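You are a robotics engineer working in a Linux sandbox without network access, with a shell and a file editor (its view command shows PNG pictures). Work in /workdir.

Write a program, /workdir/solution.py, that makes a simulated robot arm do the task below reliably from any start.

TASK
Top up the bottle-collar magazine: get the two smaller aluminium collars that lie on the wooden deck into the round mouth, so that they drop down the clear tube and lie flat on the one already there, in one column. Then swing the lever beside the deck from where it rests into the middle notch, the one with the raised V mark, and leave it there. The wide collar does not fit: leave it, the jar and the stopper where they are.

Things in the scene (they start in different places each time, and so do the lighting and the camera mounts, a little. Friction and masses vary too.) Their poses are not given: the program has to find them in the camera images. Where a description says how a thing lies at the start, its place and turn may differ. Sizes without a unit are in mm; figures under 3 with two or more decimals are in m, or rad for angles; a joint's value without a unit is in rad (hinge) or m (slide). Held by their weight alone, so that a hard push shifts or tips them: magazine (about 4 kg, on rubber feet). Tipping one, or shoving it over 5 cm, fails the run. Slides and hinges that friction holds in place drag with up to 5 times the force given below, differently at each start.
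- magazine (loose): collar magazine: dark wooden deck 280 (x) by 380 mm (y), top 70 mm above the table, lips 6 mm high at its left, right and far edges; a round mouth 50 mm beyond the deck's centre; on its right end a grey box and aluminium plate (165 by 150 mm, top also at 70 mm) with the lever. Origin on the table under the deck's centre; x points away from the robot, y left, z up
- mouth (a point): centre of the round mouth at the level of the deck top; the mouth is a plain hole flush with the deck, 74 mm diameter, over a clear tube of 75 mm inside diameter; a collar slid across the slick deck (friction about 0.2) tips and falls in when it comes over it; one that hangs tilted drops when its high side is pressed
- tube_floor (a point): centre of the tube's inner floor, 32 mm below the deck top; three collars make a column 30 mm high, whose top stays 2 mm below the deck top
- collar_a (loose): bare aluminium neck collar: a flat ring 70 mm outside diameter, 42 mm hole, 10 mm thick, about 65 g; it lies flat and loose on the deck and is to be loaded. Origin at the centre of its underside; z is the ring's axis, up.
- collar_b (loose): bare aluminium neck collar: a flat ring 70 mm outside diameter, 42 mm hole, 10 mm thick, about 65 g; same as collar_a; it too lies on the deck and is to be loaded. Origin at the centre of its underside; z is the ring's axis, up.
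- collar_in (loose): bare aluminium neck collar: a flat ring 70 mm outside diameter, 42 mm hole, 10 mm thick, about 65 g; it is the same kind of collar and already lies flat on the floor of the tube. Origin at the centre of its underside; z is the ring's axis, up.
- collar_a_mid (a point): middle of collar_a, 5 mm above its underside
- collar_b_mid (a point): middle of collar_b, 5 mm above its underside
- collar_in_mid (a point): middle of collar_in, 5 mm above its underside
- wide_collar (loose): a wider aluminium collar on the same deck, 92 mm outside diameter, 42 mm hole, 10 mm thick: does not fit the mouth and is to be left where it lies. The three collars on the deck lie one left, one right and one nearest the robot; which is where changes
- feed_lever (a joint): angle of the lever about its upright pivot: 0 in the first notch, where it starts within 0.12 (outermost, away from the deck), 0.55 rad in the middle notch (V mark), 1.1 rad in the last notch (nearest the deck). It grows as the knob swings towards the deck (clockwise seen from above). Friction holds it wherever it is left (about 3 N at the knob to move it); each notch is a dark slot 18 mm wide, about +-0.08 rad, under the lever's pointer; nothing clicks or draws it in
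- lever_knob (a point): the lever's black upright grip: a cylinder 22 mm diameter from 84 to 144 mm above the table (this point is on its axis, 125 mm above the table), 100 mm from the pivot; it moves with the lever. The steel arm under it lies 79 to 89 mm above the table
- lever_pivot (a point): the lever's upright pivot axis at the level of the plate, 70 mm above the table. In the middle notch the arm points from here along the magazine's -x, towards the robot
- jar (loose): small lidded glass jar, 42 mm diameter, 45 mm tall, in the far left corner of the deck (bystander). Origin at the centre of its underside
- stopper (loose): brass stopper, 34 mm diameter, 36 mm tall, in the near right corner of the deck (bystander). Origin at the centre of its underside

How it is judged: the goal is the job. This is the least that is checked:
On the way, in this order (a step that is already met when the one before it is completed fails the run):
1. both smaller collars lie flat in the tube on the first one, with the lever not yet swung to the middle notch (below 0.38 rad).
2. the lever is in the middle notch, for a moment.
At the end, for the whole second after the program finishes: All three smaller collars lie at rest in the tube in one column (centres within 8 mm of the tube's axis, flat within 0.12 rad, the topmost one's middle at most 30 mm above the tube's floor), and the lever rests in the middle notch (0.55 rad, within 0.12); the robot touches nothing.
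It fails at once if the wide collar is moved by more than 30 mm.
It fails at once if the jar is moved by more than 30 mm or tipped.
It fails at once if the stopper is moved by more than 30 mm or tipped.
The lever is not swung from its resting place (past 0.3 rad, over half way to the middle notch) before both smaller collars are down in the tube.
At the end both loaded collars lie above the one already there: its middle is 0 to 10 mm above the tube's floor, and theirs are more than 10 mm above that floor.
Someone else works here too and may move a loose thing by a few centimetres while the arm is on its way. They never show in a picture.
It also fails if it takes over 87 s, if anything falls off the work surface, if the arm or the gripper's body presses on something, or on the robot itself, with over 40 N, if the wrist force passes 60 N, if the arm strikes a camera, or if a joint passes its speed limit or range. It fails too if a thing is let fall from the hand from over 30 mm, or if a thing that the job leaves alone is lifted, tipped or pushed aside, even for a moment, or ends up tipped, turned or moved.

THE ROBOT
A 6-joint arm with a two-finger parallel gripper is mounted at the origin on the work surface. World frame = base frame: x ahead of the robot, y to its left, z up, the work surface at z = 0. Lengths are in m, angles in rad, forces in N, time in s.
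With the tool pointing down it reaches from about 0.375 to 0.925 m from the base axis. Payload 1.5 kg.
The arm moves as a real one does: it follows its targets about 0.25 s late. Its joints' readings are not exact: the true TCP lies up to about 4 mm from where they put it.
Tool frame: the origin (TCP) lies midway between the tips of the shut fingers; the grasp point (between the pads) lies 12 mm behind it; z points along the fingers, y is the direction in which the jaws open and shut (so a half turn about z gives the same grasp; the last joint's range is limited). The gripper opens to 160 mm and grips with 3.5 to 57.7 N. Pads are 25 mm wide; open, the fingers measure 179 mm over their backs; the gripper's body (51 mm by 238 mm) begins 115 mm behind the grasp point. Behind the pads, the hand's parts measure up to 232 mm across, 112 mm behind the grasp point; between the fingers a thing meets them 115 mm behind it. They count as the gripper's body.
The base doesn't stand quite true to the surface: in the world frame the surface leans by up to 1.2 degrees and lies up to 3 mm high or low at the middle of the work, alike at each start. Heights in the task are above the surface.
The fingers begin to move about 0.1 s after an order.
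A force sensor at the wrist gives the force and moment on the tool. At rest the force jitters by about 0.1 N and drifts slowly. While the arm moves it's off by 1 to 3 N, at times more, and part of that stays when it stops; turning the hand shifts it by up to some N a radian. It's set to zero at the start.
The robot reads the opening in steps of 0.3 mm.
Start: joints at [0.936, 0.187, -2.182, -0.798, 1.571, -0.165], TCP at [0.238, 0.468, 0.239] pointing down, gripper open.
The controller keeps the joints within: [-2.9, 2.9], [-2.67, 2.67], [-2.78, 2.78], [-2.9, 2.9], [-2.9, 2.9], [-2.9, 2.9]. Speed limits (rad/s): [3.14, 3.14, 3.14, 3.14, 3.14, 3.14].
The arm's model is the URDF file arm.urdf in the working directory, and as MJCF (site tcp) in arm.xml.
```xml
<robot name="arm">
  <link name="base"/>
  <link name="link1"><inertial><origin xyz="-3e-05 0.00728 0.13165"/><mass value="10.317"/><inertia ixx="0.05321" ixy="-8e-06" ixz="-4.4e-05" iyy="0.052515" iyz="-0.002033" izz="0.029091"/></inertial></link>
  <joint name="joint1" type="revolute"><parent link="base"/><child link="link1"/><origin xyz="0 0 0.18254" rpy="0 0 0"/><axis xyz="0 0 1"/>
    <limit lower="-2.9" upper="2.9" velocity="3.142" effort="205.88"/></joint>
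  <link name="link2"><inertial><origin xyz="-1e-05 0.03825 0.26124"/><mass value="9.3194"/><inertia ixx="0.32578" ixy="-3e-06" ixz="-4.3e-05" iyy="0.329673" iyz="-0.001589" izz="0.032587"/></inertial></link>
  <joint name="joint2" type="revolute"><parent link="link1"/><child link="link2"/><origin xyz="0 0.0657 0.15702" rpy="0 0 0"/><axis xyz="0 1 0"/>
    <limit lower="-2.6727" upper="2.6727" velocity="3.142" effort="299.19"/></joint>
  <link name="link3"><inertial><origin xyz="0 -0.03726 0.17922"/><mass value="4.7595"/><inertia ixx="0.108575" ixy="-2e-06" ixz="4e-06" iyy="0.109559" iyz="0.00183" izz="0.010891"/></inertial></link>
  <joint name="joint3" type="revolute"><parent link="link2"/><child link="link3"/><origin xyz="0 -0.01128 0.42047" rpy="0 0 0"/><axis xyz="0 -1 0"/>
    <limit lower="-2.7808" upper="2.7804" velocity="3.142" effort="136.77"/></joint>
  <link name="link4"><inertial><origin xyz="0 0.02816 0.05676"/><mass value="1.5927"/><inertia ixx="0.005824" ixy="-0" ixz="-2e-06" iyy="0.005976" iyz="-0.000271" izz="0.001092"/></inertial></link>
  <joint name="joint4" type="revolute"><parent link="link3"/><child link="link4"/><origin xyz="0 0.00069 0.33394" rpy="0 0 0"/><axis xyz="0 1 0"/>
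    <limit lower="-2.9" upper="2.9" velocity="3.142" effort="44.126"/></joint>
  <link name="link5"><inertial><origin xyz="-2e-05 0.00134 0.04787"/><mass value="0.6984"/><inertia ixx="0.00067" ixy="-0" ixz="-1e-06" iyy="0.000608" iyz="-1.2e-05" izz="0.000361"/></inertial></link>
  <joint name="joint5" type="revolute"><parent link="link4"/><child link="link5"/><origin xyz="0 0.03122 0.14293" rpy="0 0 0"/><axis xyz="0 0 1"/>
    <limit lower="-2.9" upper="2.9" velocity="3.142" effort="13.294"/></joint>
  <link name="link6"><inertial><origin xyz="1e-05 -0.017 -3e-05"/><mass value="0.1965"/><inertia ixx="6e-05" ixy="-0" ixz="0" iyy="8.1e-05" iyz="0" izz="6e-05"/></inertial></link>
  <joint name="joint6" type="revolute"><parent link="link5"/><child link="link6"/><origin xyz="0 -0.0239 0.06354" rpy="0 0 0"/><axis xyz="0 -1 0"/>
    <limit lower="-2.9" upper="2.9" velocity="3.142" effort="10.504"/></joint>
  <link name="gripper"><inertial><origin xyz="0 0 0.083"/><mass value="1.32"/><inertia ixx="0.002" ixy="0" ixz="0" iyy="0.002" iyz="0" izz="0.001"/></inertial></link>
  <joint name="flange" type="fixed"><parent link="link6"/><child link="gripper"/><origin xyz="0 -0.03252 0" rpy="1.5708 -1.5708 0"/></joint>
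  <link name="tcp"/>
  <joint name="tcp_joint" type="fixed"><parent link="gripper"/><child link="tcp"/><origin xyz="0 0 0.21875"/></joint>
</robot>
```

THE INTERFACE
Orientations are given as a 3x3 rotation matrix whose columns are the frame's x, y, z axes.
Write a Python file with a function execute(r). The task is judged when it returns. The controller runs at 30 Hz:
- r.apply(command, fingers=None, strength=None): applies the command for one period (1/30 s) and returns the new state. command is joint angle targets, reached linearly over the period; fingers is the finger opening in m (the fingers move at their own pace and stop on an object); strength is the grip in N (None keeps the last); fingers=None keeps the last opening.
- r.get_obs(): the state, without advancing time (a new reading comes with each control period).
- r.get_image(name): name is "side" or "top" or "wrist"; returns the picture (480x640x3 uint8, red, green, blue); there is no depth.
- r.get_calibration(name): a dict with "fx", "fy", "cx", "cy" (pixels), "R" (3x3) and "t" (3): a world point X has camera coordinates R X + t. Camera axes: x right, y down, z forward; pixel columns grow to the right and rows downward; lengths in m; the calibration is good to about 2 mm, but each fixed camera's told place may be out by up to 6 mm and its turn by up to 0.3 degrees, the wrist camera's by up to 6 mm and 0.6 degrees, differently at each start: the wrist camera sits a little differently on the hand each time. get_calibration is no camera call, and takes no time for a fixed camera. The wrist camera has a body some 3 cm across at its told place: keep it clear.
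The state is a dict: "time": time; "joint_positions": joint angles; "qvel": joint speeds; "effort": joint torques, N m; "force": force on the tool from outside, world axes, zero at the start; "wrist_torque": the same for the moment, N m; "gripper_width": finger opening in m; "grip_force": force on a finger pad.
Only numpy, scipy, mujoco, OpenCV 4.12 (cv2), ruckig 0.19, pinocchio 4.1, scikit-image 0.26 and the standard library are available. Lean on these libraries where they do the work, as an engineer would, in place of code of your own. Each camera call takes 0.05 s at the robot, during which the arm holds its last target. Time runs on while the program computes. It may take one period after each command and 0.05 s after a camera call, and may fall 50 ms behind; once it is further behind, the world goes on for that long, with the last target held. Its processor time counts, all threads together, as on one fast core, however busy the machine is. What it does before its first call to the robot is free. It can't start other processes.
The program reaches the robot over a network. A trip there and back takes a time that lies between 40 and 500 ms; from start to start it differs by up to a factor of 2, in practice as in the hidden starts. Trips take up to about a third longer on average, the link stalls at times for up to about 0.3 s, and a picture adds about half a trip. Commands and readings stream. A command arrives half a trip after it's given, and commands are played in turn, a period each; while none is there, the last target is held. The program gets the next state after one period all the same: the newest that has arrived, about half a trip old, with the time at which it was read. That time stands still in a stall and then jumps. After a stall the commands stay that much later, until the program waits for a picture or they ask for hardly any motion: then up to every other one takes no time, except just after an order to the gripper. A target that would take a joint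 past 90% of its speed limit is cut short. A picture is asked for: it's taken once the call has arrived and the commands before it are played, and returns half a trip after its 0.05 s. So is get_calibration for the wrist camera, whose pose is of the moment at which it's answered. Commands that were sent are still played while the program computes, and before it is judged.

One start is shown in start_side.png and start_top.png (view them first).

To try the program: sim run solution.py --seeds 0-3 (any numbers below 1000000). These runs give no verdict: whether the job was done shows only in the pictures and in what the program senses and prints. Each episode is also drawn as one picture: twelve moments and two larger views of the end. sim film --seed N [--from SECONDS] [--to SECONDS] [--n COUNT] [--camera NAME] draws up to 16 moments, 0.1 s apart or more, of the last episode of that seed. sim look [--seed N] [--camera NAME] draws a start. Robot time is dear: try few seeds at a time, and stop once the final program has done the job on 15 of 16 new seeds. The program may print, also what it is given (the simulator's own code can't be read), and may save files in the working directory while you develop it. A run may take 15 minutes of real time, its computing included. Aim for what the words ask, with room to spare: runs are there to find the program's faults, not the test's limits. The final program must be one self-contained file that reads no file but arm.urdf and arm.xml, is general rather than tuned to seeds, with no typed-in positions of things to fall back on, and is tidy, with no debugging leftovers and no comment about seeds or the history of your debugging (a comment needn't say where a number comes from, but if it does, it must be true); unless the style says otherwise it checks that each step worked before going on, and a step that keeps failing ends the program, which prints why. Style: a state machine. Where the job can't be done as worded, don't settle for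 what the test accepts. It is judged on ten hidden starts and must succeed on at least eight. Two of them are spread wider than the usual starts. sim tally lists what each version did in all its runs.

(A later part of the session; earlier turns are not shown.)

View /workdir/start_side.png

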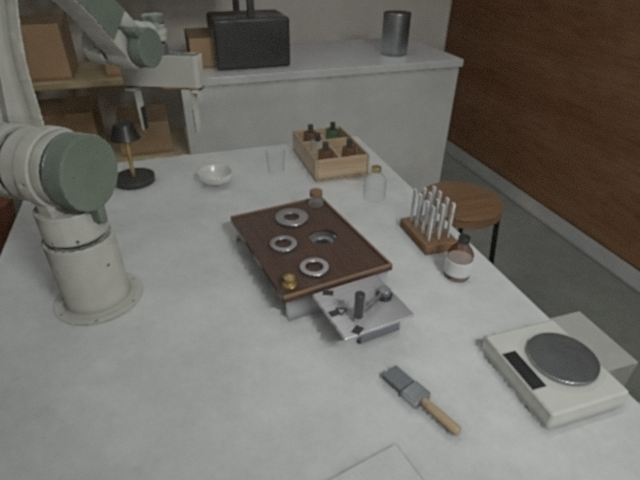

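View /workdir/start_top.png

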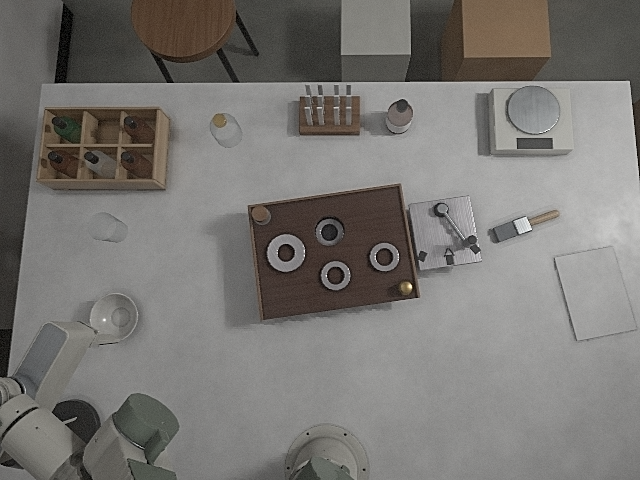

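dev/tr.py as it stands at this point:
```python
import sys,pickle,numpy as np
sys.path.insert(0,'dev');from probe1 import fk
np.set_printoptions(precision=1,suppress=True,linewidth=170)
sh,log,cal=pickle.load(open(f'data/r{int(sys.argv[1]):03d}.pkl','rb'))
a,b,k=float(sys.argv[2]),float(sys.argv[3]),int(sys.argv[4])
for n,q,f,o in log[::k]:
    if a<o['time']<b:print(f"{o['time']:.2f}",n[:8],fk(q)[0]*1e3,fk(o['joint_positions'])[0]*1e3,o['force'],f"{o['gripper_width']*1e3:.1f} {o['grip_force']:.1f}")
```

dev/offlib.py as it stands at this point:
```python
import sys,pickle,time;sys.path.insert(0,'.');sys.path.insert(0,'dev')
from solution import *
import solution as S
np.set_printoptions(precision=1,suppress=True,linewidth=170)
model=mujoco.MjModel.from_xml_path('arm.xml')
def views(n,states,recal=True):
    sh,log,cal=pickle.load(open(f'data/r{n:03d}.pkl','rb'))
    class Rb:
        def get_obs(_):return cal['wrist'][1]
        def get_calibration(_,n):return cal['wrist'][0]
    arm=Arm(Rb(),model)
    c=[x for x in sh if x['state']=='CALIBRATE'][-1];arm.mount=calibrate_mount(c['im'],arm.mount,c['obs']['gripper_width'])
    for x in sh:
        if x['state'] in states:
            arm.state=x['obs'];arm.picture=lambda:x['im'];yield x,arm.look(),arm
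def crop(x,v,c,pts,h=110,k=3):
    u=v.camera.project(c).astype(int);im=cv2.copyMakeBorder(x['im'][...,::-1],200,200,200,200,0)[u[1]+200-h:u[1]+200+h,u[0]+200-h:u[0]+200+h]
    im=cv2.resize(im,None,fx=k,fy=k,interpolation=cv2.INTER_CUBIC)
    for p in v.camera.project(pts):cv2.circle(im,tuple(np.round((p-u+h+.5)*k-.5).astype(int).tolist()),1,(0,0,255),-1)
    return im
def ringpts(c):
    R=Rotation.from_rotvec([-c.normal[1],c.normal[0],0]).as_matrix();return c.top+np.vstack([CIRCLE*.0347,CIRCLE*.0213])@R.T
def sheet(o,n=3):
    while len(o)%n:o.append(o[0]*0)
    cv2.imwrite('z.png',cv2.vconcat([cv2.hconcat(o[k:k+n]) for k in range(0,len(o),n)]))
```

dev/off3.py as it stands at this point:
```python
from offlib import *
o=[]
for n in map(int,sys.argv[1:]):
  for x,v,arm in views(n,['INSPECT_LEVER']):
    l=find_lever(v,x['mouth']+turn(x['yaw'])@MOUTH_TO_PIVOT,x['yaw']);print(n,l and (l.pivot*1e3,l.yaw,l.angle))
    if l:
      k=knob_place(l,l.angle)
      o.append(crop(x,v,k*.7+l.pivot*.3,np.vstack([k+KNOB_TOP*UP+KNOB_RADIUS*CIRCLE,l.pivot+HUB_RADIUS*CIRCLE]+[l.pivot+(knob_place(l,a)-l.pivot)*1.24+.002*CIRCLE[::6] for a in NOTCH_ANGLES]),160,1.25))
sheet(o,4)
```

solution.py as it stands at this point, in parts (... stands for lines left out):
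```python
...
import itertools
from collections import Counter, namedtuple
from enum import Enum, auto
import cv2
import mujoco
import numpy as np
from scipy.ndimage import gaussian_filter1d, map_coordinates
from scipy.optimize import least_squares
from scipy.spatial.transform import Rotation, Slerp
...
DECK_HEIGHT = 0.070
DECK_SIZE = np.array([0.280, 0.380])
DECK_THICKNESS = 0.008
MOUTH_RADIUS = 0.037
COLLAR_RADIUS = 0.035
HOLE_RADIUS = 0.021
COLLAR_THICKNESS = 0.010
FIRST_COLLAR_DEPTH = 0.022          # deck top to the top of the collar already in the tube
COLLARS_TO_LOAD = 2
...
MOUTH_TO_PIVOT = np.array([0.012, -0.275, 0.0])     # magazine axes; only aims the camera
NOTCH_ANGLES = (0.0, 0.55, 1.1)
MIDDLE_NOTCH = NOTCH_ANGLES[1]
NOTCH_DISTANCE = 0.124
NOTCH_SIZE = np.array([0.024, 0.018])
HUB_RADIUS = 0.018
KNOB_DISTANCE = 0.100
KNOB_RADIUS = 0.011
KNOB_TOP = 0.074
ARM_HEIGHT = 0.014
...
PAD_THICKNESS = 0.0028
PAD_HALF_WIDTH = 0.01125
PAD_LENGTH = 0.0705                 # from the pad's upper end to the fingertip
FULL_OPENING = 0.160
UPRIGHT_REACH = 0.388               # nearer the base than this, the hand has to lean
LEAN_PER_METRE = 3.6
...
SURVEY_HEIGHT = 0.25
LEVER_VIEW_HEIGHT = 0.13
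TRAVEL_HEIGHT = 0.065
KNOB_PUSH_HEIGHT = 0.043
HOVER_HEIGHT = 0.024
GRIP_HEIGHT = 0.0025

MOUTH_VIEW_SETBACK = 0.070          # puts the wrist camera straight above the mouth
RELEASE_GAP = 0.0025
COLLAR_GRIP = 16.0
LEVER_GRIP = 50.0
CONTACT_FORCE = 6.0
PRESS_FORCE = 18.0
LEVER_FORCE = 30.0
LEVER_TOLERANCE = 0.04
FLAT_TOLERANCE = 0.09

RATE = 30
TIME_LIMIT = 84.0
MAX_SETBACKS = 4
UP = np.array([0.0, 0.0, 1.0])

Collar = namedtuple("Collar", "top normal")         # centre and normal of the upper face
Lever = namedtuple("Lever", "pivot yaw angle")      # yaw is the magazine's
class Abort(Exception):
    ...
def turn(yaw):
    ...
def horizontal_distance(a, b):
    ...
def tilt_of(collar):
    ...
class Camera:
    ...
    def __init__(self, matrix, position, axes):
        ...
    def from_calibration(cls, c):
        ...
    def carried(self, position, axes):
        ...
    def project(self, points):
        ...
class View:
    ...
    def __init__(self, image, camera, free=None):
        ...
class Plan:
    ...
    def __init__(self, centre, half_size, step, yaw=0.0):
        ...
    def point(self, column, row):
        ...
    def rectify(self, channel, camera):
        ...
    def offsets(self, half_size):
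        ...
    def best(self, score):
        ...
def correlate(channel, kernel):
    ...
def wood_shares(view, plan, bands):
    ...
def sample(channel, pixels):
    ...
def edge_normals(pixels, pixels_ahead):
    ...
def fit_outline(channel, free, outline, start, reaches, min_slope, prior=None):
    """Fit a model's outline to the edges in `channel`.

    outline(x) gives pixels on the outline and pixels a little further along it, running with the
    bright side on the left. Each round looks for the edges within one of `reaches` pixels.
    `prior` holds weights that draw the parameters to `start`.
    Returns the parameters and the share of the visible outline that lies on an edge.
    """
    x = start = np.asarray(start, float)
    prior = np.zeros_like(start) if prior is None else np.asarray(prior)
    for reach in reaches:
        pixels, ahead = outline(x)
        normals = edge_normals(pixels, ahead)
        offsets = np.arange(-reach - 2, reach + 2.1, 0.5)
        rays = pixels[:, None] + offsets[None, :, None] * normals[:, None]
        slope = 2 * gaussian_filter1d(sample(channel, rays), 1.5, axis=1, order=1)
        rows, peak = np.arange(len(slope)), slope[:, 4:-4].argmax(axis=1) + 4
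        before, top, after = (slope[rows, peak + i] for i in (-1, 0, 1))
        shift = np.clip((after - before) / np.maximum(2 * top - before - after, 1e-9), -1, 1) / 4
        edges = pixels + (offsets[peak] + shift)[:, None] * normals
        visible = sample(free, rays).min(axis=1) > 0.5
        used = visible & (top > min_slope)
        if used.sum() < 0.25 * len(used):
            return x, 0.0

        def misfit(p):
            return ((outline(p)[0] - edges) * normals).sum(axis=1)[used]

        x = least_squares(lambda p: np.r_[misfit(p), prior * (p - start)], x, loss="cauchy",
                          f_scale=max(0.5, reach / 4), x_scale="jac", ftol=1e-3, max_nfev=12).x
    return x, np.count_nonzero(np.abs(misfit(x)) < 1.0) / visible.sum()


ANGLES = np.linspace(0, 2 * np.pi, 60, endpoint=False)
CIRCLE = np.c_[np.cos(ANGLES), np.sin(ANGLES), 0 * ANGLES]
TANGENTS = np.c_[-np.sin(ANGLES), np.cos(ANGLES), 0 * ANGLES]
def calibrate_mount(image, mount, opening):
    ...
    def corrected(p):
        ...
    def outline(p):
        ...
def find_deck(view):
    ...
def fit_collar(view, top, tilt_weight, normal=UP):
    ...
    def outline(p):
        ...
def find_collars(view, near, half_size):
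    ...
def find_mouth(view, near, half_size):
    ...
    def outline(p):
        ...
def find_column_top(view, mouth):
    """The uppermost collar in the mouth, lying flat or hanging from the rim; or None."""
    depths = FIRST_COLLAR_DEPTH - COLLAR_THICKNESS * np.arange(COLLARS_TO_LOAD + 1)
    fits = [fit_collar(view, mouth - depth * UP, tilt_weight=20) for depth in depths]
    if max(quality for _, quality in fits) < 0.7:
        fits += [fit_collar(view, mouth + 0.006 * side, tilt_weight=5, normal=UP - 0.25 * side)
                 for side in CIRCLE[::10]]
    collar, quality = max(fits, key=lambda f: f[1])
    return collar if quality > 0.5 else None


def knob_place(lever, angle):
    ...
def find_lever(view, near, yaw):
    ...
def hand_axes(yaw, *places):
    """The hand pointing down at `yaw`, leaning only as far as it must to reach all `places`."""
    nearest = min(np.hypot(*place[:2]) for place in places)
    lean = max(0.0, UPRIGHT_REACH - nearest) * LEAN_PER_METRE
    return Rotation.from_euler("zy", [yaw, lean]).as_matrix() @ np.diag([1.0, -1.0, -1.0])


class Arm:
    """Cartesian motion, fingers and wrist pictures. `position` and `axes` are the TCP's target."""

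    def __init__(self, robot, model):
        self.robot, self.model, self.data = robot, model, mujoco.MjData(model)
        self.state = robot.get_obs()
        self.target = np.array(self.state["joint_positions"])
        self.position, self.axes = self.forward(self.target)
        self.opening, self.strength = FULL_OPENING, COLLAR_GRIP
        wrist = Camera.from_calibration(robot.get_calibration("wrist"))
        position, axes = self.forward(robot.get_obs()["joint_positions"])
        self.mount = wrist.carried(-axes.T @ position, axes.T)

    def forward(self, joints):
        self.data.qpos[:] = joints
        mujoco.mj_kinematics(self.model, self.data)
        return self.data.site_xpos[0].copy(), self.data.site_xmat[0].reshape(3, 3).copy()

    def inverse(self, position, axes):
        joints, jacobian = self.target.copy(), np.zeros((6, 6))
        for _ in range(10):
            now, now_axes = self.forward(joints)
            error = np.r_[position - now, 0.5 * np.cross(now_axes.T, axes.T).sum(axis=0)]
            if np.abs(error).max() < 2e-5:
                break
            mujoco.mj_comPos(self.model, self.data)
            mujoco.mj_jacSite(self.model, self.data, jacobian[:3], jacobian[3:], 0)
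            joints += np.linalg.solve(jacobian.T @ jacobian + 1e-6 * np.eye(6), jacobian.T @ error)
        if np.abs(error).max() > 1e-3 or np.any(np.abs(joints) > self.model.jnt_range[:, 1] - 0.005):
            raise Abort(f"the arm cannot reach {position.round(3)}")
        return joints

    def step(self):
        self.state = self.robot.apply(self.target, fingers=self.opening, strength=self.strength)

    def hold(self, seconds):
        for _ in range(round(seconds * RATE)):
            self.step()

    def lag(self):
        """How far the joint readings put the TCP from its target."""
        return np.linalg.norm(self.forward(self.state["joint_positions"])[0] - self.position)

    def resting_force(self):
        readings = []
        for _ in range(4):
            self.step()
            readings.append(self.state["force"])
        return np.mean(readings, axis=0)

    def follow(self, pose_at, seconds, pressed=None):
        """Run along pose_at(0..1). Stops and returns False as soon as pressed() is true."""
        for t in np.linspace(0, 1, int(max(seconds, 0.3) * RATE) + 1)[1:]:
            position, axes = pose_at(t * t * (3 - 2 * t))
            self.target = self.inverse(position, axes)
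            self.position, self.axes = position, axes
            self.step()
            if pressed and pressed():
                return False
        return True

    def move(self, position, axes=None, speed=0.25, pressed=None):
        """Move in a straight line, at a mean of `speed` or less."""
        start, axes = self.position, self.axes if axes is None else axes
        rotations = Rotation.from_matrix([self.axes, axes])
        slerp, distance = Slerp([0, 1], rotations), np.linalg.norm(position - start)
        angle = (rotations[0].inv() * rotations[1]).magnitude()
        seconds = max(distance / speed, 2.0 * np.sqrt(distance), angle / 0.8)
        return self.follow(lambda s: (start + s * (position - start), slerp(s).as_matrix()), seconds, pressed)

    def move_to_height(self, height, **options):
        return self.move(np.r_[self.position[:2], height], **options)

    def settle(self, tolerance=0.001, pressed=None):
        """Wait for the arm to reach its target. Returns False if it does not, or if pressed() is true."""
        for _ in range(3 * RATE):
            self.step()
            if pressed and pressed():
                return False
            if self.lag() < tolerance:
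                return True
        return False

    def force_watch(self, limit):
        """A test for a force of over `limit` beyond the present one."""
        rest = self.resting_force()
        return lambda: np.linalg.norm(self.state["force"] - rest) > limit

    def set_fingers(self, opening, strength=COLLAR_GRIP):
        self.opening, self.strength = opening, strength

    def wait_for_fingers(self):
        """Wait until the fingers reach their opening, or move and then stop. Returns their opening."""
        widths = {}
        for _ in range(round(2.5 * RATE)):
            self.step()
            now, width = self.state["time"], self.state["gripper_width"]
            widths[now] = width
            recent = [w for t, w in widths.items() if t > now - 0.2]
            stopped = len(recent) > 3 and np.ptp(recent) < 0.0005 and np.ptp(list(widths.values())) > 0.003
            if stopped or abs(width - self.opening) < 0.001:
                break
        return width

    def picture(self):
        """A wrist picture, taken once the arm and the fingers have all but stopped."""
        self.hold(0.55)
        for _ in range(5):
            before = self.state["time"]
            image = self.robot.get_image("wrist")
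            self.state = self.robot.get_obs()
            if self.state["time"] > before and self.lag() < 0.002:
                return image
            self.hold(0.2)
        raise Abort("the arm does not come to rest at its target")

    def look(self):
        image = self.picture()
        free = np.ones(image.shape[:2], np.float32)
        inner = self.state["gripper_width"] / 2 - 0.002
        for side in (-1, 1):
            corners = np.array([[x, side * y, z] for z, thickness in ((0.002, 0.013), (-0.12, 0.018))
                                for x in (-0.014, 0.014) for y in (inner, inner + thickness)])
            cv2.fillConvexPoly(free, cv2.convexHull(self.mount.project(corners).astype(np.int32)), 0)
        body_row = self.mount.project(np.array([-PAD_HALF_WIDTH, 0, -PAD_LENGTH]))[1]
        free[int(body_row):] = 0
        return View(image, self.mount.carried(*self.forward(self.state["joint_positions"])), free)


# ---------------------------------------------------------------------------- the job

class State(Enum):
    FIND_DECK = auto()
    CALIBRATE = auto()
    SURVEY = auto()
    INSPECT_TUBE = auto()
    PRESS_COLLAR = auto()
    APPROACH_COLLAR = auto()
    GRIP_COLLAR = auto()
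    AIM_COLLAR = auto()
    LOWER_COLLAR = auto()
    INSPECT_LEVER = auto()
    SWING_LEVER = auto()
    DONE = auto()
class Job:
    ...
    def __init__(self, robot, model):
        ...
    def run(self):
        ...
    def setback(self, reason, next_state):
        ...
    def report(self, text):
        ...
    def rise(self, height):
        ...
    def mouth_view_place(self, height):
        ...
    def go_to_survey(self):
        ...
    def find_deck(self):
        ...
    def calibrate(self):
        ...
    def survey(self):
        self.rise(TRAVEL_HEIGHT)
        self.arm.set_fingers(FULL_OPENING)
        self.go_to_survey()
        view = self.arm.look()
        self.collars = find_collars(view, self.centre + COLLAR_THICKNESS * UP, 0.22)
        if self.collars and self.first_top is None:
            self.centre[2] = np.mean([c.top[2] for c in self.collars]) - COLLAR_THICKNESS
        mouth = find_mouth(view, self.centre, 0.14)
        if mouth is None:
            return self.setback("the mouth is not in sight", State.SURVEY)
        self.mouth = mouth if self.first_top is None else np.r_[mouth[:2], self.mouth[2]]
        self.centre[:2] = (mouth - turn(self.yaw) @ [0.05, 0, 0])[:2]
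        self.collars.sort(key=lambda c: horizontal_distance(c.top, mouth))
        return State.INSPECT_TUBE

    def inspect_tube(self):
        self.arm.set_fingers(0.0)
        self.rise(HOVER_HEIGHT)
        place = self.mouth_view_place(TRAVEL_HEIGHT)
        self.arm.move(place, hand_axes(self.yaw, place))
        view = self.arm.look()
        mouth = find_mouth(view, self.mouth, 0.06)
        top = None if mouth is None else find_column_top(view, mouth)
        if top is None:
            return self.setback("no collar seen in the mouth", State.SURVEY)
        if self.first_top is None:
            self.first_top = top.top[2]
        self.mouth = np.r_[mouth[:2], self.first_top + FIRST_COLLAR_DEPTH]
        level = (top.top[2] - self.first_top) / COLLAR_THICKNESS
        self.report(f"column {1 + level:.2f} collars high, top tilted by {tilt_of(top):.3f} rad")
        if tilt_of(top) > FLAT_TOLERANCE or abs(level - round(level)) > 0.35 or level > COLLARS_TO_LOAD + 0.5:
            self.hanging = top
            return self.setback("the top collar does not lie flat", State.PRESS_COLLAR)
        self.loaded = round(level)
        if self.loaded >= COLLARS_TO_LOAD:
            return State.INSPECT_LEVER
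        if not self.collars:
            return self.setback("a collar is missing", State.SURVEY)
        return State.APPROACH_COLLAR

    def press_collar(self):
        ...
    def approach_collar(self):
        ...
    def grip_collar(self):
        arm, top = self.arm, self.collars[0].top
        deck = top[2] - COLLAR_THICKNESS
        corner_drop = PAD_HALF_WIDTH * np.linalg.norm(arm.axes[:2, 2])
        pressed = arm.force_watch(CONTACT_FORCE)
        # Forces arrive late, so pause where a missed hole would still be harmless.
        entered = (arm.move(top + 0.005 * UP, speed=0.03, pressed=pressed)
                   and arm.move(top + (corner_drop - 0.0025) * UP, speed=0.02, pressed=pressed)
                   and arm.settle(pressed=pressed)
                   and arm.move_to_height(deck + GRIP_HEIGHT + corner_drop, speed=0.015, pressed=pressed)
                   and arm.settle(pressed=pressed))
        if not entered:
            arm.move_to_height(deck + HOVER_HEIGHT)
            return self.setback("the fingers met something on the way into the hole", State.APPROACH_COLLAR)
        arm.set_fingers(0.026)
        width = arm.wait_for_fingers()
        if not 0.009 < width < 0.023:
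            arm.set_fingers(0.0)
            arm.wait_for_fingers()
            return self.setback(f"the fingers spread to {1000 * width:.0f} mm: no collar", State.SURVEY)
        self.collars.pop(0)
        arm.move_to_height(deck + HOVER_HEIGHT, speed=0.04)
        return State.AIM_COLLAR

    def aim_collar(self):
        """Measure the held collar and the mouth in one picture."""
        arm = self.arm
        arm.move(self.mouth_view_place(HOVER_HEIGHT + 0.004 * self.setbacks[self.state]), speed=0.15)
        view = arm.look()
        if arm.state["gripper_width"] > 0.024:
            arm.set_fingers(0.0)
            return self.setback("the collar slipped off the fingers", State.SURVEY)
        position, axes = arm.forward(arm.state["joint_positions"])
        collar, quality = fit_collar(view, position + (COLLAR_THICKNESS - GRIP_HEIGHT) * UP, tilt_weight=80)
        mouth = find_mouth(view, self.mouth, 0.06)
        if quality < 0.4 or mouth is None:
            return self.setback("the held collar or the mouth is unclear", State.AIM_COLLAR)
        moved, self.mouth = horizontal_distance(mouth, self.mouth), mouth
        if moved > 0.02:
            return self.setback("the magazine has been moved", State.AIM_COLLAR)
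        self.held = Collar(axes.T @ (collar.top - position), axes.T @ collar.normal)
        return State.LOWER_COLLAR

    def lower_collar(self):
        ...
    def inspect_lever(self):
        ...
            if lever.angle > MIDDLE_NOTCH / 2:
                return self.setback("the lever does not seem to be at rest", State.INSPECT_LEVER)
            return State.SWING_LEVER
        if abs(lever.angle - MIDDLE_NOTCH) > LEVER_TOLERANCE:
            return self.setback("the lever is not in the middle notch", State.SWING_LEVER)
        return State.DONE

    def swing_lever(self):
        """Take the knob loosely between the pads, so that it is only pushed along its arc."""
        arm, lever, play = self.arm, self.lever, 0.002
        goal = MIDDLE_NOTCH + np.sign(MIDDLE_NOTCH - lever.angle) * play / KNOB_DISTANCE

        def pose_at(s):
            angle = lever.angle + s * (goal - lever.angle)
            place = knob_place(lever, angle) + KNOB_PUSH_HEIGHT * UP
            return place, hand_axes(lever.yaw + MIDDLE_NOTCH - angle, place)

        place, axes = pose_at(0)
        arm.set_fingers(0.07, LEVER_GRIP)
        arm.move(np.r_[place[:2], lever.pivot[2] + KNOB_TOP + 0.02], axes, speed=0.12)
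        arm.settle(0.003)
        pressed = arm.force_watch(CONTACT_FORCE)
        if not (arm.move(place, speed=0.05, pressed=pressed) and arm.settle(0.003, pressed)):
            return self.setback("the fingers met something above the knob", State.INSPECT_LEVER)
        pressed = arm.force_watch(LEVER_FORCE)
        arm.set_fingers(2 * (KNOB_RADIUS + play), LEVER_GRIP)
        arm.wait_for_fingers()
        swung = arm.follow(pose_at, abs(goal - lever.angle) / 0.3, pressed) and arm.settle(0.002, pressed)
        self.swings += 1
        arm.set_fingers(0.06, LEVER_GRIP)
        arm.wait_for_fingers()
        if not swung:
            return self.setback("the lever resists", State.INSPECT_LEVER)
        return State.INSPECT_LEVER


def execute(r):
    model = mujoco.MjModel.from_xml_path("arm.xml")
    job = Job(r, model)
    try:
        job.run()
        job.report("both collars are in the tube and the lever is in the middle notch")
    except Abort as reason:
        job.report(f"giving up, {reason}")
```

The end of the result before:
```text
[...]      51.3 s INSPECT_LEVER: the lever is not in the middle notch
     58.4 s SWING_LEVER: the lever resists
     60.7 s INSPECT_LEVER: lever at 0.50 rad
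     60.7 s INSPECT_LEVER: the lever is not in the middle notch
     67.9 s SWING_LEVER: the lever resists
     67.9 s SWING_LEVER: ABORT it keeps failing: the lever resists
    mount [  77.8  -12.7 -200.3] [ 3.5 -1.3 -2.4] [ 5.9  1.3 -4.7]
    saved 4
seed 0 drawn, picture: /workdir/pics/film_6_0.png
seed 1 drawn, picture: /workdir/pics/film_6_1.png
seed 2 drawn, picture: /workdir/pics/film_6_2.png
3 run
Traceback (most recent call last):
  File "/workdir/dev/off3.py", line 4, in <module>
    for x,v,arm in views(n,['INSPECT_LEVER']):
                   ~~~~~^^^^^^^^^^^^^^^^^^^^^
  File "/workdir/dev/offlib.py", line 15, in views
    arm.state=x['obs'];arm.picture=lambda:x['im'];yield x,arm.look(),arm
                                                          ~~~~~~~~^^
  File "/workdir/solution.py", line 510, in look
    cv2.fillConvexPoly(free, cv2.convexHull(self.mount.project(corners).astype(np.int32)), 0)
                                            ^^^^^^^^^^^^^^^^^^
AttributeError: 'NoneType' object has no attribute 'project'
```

```bash
cd /workdir; python dev/tr.py 4 33 41 6; cat > dev/off4.py <<'E'
from offlib import *
_f=S.fit_outline
def fo(*a,**k):
    r=_f(*a,**k);print('  start',a[3][:3]*1e3,'fit',r[0]*1e3,round(r[1],2));return r
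S.fit_outline=fo
for n in map(int,sys.argv[1:]):
    try:next(views(n,['SURVEY']))
    except Exception as e:print(n,'fail')
E
python dev/off4.py 0 1 2 3 4; python dev/off3.py 2 3 4
```

View /workdir/z.png

```text
33.18 SWING_LE [ 559.9 -214.7  142.9] [ 560.3 -214.8  164. ] [-0.2 -0.3  0.1] 70.0 0.0
33.38 SWING_LE [ 559.9 -214.7  128. ] [ 560.1 -214.7  154.7] [-0.4 -0.1 -0.1] 70.0 0.0
33.58 SWING_LE [ 559.9 -214.7  117.3] [ 559.9 -214.7  141. ] [-0.4 -0.2 -0.1] 70.0 0.0
33.78 SWING_LE [ 559.9 -214.7  114.8] [ 559.8 -214.7  127.2] [-0.9 -0.2 -0.3] 70.0 0.0
33.98 SWING_LE [ 559.9 -214.7  114.8] [ 559.7 -214.6  118.1] [ 0.  -0.6 -0.6] 70.0 0.0
34.18 SWING_LE [ 559.9 -214.7  114.8] [ 560.1 -214.8  115.9] [-0.3 -0.2 -0.2] 70.0 0.0
34.38 SWING_LE [ 559.9 -214.7  114.8] [ 560.1 -214.8  115.3] [-0.2 -0.4 -0.2] 70.0 0.0
34.58 SWING_LE [ 559.9 -214.7  114.8] [ 560.  -214.7  115. ] [-0.2 -0.2 -0.3] 41.5 0.0
34.78 SWING_LE [ 559.9 -214.6  114.8] [ 559.9 -214.7  114.9] [-0.2 -0.5 -0.3] 26.2 0.0
34.98 SWING_LE [ 559.1 -212.2  114.8] [ 559.9 -214.7  114.8] [-0.2 -0.3 -0.4] 25.8 0.0
35.18 SWING_LE [ 557.6 -206.7  114.8] [ 559.8 -214.6  114.8] [-0.2 -0.2 -0.5] 25.8 0.0
35.38 SWING_LE [ 556.  -199.   114.8] [ 558.5 -213.2  114. ] [-0.5 -0.2 -0.3] 25.8 0.0
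35.58 SWING_LE [ 555.  -190.2  114.8] [ 557.6 -210.9  114.9] [ 5.9 -9.1 -9.2] 26.2 4.8
35.78 SWING_LE [ 554.8 -181.3  114.8] [ 555.9 -204.4  114.9] [ 5.6 -9.3 -7.8] 26.2 4.9
35.98 SWING_LE [ 555.3 -173.3  114.8] [ 554.5 -196.6  114.9] [ 3.8 -9.9 -7.5] 26.2 4.9
36.18 SWING_LE [ 556.1 -167.2  114.8] [ 553.6 -188.5  114.9] [ 2.1 -9.8 -6.4] 26.2 5.0
36.38 SWING_LE [ 556.6 -164.1  114.8] [ 553.5 -181.   114.9] [  0.  -10.3  -5.1] 26.2 5.1
36.58 SWING_LE [ 556.7 -163.9  114.8] [ 553.8 -175.   114.9] [ -1.4 -10.3  -3.3] 26.2 5.1
36.78 SWING_LE [ 556.7 -163.9  114.8] [ 554.1 -171.5  114.9] [ -2.7 -10.1  -2.2] 26.2 5.1
36.98 SWING_LE [ 556.7 -163.9  114.8] [ 554.3 -170.4  114.9] [ -2.9 -10.1  -2. ] 26.2 5.1
37.17 SWING_LE [ 556.7 -163.9  114.8] [ 554.3 -170.2  114.9] [ -3.  -10.2  -2. ] 26.2 5.1
37.38 SWING_LE [ 556.7 -163.9  114.8] [ 554.3 -170.1  114.9] [-2.9 -9.9 -2. ] 26.2 5.1
37.58 SWING_LE [ 556.7 -163.9  114.8] [ 554.3 -170.1  114.9] [ -2.9 -10.1  -2. ] 26.2 5.1
37.78 SWING_LE [ 556.7 -163.9  114.8] [ 554.3 -170.1  114.9] [ -2.9 -10.1  -2. ] 26.2 5.1
37.98 SWING_LE [ 556.7 -163.9  114.8] [ 554.3 -170.1  114.9] [ -2.9 -10.1  -1.9] 26.2 5.1
38.18 SWING_LE [ 556.7 -163.9  114.8] [ 554.3 -170.1  114.9] [ -2.9 -10.2  -2. ] 26.2 5.1
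38.38 SWING_LE [ 556.7 -163.9  114.8] [ 554.3 -170.1  114.9] [ -3.  -10.1  -1.8] 26.2 5.1
38.58 SWING_LE [ 556.7 -163.9  114.8] [ 554.3 -170.1  114.9] [ -2.9 -10.2  -1.8] 26.2 5.1
38.78 SWING_LE [ 556.7 -163.9  114.8] [ 554.3 -170.1  114.9] [ -2.8 -10.2  -1.9] 26.2 5.1
38.98 SWING_LE [ 556.7 -163.9  114.8] [ 554.3 -170.1  114.9] [ -2.9 -10.2  -1.9] 26.2 5.1
39.18 SWING_LE [ 556.7 -163.9  114.8] [ 554.3 -170.1  114.9] [ -2.9 -10.   -1.9] 26.2 5.1
39.38 SWING_LE [ 556.7 -163.9  114.8] [ 554.3 -170.1  114.9] [ -2.9 -10.2  -1.9] 26.2 5.1
39.58 SWING_LE [ 556.7 -163.9  114.8] [ 554.3 -170.1  114.9] [ -2.9 -10.2  -1.9] 26.2 5.1
39.78 SWING_LE [ 556.7 -163.9  114.8] [ 556.2 -165.   114.7] [ 0.1  0.4 -0.2] 37.1 0.0
39.98 SWING_LE [ 556.7 -163.9  114.8] [ 556.7 -163.6  114.8] [-0.4 -0.1 -0.4] 59.5 0.0
40.18 INSPECT_ [ 556.7 -163.8  122.8] [ 556.7 -163.6  114.8] [-0.6 -0.6 -0.3] 59.8 0.0
40.38 INSPECT_ [ 556.7 -163.8  142.3] [ 556.4 -163.5  116.1] [-0.2 -0.3 -0.6] 59.8 0.0
40.58 INSPECT_ [ 556.7 -163.9  166.4] [ 556.4 -163.5  126.7] [-0.3 -0.5 -0.9] 59.8 0.0
40.78 INSPECT_ [ 556.7 -163.8  188.2] [ 556.6 -163.7  144.1] [ 0.2  0.1 -0.5] 59.8 0.0
40.98 INSPECT_ [ 556.7 -163.9  200.8] [ 556.9 -163.8  166.7] [-0.3 -0.1 -0. ] 59.8 0.0
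  start [-1. -1. -0.] fit [-1.4 -1.7  0.9 -3.7  3.5 -0.6] 1.0
  start [-0. -0. -0.] fit [-0. -0. -0. -0.  0. -0.] 0.25
1 fail
  start [ 1.  3. -0.] fit [ 1.2  3.3 -0.5 -1.2  2.7  5.1] 1.0
  start [ 3. -3. -1.] fit [ 2.1 -4.   0.1 -8.2  3.4  0.5] 1.0
  start [ 3. -2. -2.] fit [ 3.5 -1.3 -2.4  5.9  1.3 -4.7] 1.0
2 (array([583.2, -79.5,  69.6]), np.float64(0.17500000000000068), np.float64(0.10500000000000032))
2 (array([583.2, -79.5,  69.6]), np.float64(0.17500000000000054), np.float64(0.5500000000000007))
3 (array([ 474. , -188.1,   70. ]), np.float64(-0.19499999999999967), np.float64(0.02000000000000024))
3 (array([ 473.9, -186.4,   70. ]), np.float64(-0.1949999999999998), np.float64(0.49000000000000066))
3 (array([ 473.9, -186.4,   70. ]), np.float64(-0.19499999999999995), np.float64(0.5250000000000007))
4 (array([ 654.8, -183.2,   71.8]), np.float64(-0.17499999999999963), np.float64(0.05500000000000027))
4 (array([ 654.8, -183.2,   71.8]), np.float64(-0.17499999999999977), np.float64(0.47500000000000064))
4 (array([ 654.8, -183.2,   71.8]), np.float64(-0.1749999999999999), np.float64(0.49500000000000066))
4 (array([ 654.8, -183.2,   71.8]), np.float64(-0.17500000000000004), np.float64(0.5000000000000007))
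```

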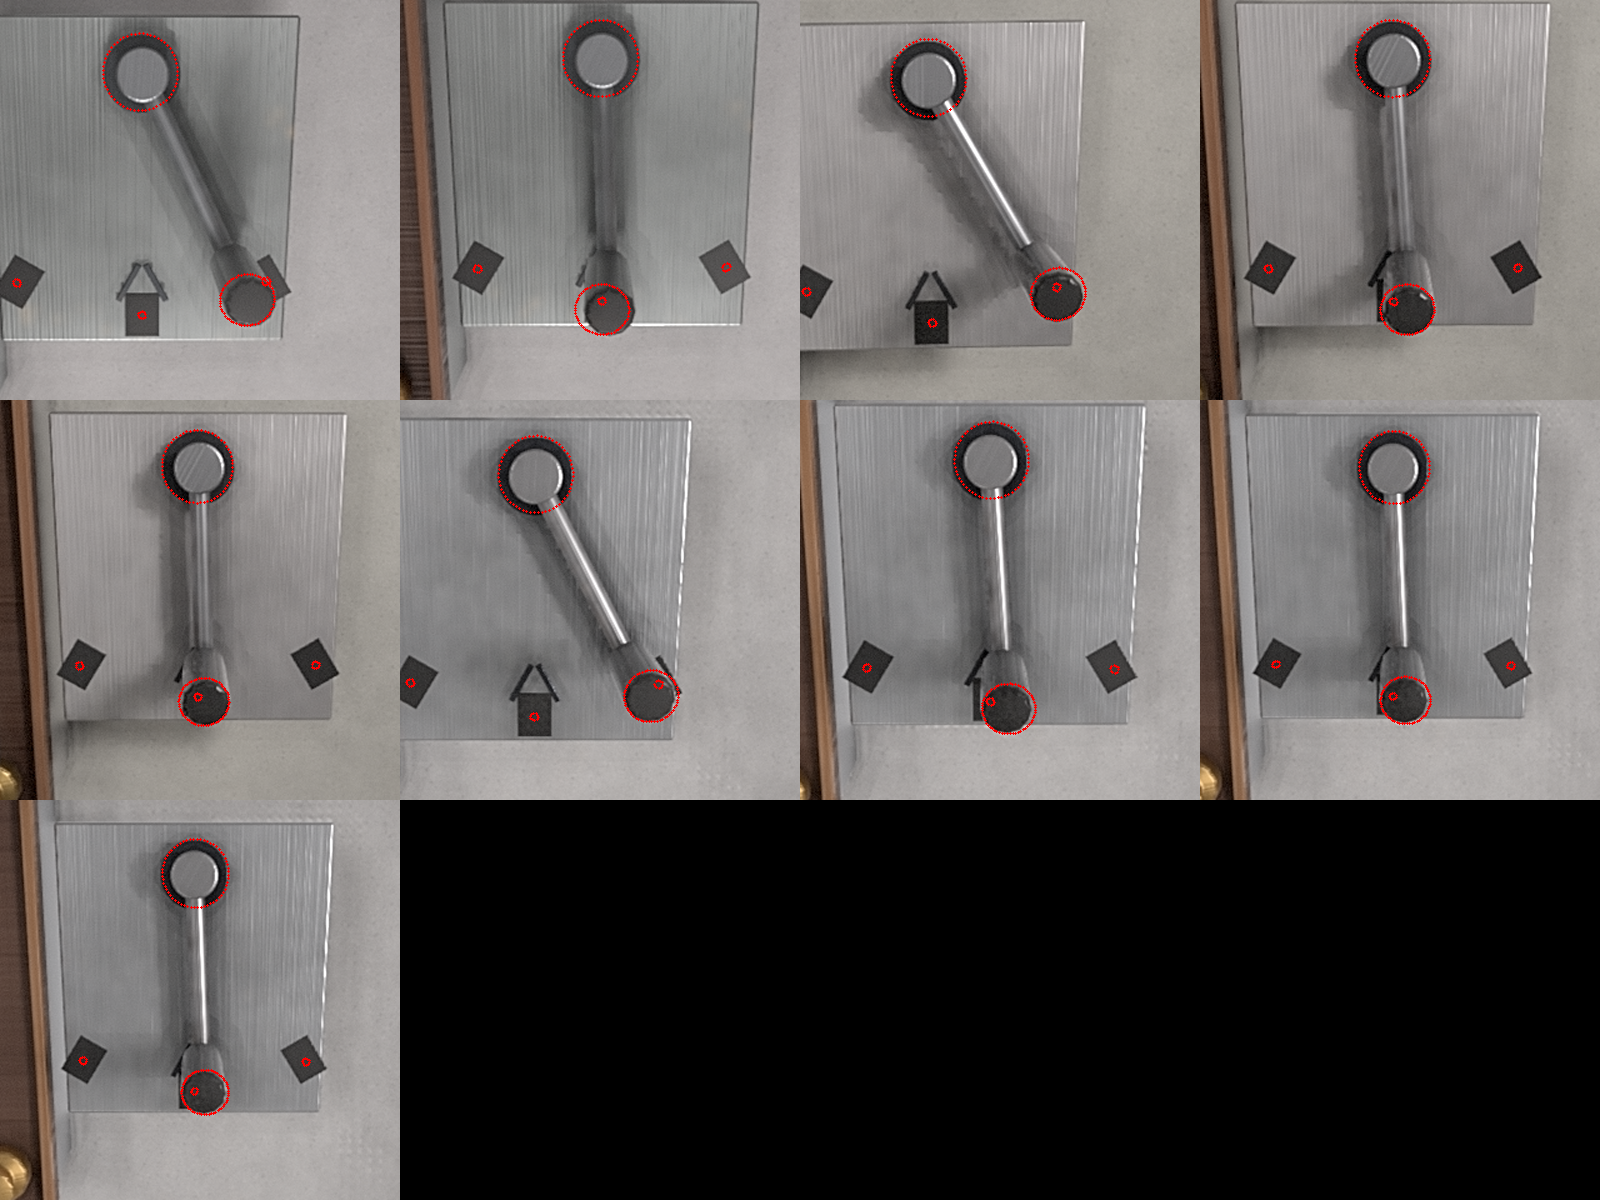

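```bash
cd /workdir; python - <<'E'
s=open('solution.py').read()
def rep(a,b):
    global s
    assert s.count(a)==1,a
    s=s.replace(a,b)
rep('''        x = least_squares(lambda p: np.r_[misfit(p), prior * (p - start)], x, loss="cauchy",
                          f_scale=max(0.5, reach / 4), x_scale="jac", ftol=1e-3, max_nfev=12).x
''','''        x = x + least_squares(lambda d: np.r_[misfit(x + d), prior * (x + d - start)], np.zeros_like(x),
                              loss="cauchy", f_scale=max(0.5, reach / 4), x_scale=0.02, ftol=1e-3,
                              max_nfev=15).x
''')
a=s.index("    def swing_lever");b=s.index("def execute")
s=s[:a]+'''    def swing_lever(self):
        """Take the knob loosely between the pads, so that it is only pushed along its arc."""
        arm, lever = self.arm, self.lever

        def pose_at(angle):
            place = knob_place(lever, angle) + KNOB_PUSH_HEIGHT * UP
            return place, hand_axes(lever.yaw + MIDDLE_NOTCH - angle, place)

        def swing(start, end):
            return (arm.follow(lambda s: pose_at(start + s * (end - start)), abs(end - start) / 0.3, pressed)
                    and arm.wait_until_still(pressed))

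        place, axes = pose_at(lever.angle)
        arm.set_fingers(0.07, LEVER_GRIP)
        arm.move(np.r_[place[:2], lever.pivot[2] + KNOB_TOP + 0.02], axes, speed=0.12)
        arm.settle(0.003)
        pressed = arm.force_watch(CONTACT_FORCE)
        if not (arm.move(place, speed=0.05, pressed=pressed) and arm.settle(0.003, pressed)):
            return self.setback("the fingers met something above the knob", State.INSPECT_LEVER)
        pressed = arm.force_watch(LEVER_FORCE)
        arm.set_fingers(2 * (KNOB_RADIUS + KNOB_PLAY), LEVER_GRIP)
        arm.wait_for_fingers()
        goal = MIDDLE_NOTCH + np.sign(MIDDLE_NOTCH - lever.angle) * (KNOB_PLAY + FINGER_GIVE) / KNOB_DISTANCE
        swung = swing(lever.angle, goal)
        if swung:
            # The arm yields to the lever's drag: make up what the joints say is missing.
            x, y, _ = turn(-lever.yaw) @ (lever.pivot - arm.pose()[0])
            missing = goal - (MIDDLE_NOTCH - np.arctan2(y, x))
            swung = swing(goal, goal + np.clip(missing, -0.15, 0.15))
        self.swings += 1
        arm.set_fingers(0.07, LEVER_GRIP)
        arm.wait_for_fingers()
        return State.INSPECT_LEVER if swung else self.setback("the lever resists", State.INSPECT_LEVER)


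'''+s[b:]
rep("RELEASE_GAP = 0.0025\n","RELEASE_GAP = 0.0025\nKNOB_PLAY = 0.002                   # between the knob and each pad\nFINGER_GIVE = 0.001\n")
rep('''    def lag(self):
        """How far the joint readings put the TCP from its target."""
        return np.linalg.norm(self.forward(self.state["joint_positions"])[0] - self.position)
''','''    def pose(self):
        """The TCP's position and axes by the joint readings."""
        return self.forward(self.state["joint_positions"])

    def lag(self):
        return np.linalg.norm(self.pose()[0] - self.position)
''')
rep("self.mount.carried(*self.forward(self.state[\"joint_positions\"]))","self.mount.carried(*self.pose())")
rep("position, axes = arm.forward(arm.state[\"joint_positions\"])","position, axes = arm.pose()")
rep('''    def force_watch(self''','''    def wait_until_still(self, pressed):
        """Wait until the readings show where a loaded arm has stopped. Returns False if pressed()."""
        self.hold(0.5)
        self.robot.get_calibration("wrist")     # answered only when all commands have been played
        for _ in range(RATE):
            self.step()
            if pressed():
                return False
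            if np.abs(self.state["qvel"]).max() < 0.01:
                break
        return True

    def force_watch(self''')
rep("mouth - depth * UP, tilt_weight=20)","mouth - depth * UP, tilt_weight=40)")
rep("FLAT_TOLERANCE = 0.09","FLAT_TOLERANCE = 0.10\nAXIS_TOLERANCE = 0.004")
rep('''        if tilt_of(top) > FLAT_TOLERANCE or abs(level - round(level)) > 0.35 or level > COLLARS_TO_LOAD + 0.5:
''','''        if (tilt_of(top) > FLAT_TOLERANCE or horizontal_distance(top.top, mouth) > AXIS_TOLERANCE
                or abs(level - round(level)) > 0.35 or round(level) > self.loaded + 1):
''')
rep("or round(level) > self.loaded + 1):","or round(level) > min(self.loaded + 1, COLLARS_TO_LOAD)):")
rep('''        if not self.collars:
            return self.setback("a collar''','''        if not self.collars:
            return self.setback("a collar''')
open('solution.py','w').write(s)
E
python dev/off4.py 0 1 2 3 4; cat > dev/off5.py <<'E'
from offlib import *
o=[]
for n in map(int,sys.argv[1:]):
  for x,v,arm in views(n,['INSPECT_TUBE','AIM_COLLAR']):
    m=find_mouth(v,x['mouth'],.06);p,R=arm.pose()
    if x['state']=='AIM_COLLAR':
      for w in(80,400):
        c,q=fit_collar(v,p+.0075*UP,w);print('     held',turn(-x['yaw'])@(c.top-p)*1e3,c.normal[:2]*1e3,round(q,2),end='')
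      print(' mouth',m*1e3)
    else:
      t=time.process_time();c=find_column_top(v,m);t=time.process_time()-t;print(n,'top-mouth',turn(-x['yaw'])@(c.top-m)*1e3,c.normal[:2]*1e3,round(fit_collar(v,c.top,40,c.normal)[1],2),m*1e3,round(t,2))
      o.append(crop(x,v,m,np.vstack([ringpts(c),m+CIRCLE*.037-.008*UP]),100,2))
sheet(o,4)
E
python dev/off5.py 1 2 3 4
```

View /workdir/z.png

```text
  start [-1. -1. -0.] fit [-1.4 -1.7  0.9 -3.7  3.5 -0.6] 1.0
  start [-0. -0. -0.] fit [-1.5  1.3 -0.4  2.1  7.8  4.6] 1.0
  start [ 1.  3. -0.] fit [ 1.2  3.3 -0.5 -1.2  2.7  5.1] 1.0
  start [ 3. -3. -1.] fit [ 2.1 -4.   0.1 -8.2  3.4  0.5] 1.0
  start [ 3. -2. -2.] fit [ 3.5 -1.3 -2.4  5.9  1.3 -4.7] 1.0
1 top-mouth [  0.1  -0.6 -19.9] [-3.5 -8.5] 0.92 [616.3 180.3  68. ] 0.07
     held [ 0.7 -0.   9.2] [-50.5  -3.1] 0.94     held [-0.1 -0.2  6.8] [-0.4 -0.1] 0.82 mouth [616.9 179.8  71.1]
1 top-mouth [ -0.1  -1.6 -12.4] [ 2.4 -2.4] 0.88 [616.5 180.4  71.1] 0.06
     held [0.6 0.2 8.8] [-32.9  -8.7] 0.95     held [0.1 0.  7.2] [-0.3 -0.2] 0.84 mouth [617.4 180.1  71.1]
1 top-mouth [ 0.4 -0.1 -2.3] [ 0.2 10. ] 0.98 [616.7 179.7  71.1] 0.07
2 top-mouth [ -0.2   0.1 -18.9] [4.1 0.3] 0.9 [522.4 187.5  66.7] 0.06
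     held [ 0.2 -0.   8.3] [2.  2.7] 0.86     held [0.2 0.  8.5] [0.1 0.1] 0.86 mouth [522.2 187.7  69.6]
2 top-mouth [ -0.3  -0.7 -12.3] [ 8.6 -5.5] 0.87 [522.5 187.7  69.6] 0.05
     held [-0.3  0.5  7.1] [-0.6 -2.1] 0.89     held [-0.3  0.5  7. ] [-0.  -0.1] 0.89 mouth [522.9 187.7  69.6]
2 top-mouth [ 1.3 -0.6 -0.9] [ 54.7 -21.9] 1.0 [522.2 187.4  69.6] 0.07
3 top-mouth [  1.5  -0.5 -19.3] [-2.3 -2.1] 0.97 [514.2  85.7  67.3] 0.06
     held [ 0.7 -0.2  9.6] [-40.3  -1.4] 0.94     held [ 0.1 -0.4  7.9] [-0.3 -0.1] 0.83 mouth [514.2  85.7  70. ]
3 top-mouth [ -1.2  -1.1 -13. ] [0.5 3.3] 0.91 [514.8  86.   70. ] 0.08
     held [ 1.  -0.1 10.3] [-57.8  -2.8] 0.94     held [ 0.1 -0.3  8. ] [-0.3 -0.1] 0.85 mouth [514.3  84.8  70. ]
3 top-mouth [-0.6 -0.5 -1.4] [-38. -19.] 0.97 [513.7  84.5  70. ] 0.06
4 top-mouth [  0.6   0.7 -17.1] [ -6.5 -38.1] 0.97 [687.6  90.   66.7] 0.07
     held [ 1.   0.1 10.5] [-52.  -3.] 0.89     held [ 0.2 -0.1  8.5] [-0.4 -0.1] 0.72 mouth [687.9  90.5  71.8]
4 top-mouth [ -0.9  -0.9 -11.4] [-39.6 -64.7] 0.91 [687.9  90.3  71.8] 0.06
     held [ 0.5 -0.2  9.2] [-22.5  -5.5] 0.83     held [ 0.1 -0.3  8.1] [-0.4 -0.1] 0.76 mouth [688.4  89.9  71.8]
4 top-mouth [ 0.5 -1.  -3.1] [ -4.6 -46.5] 0.96 [687.9  90.2  71.8] 0.07
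```

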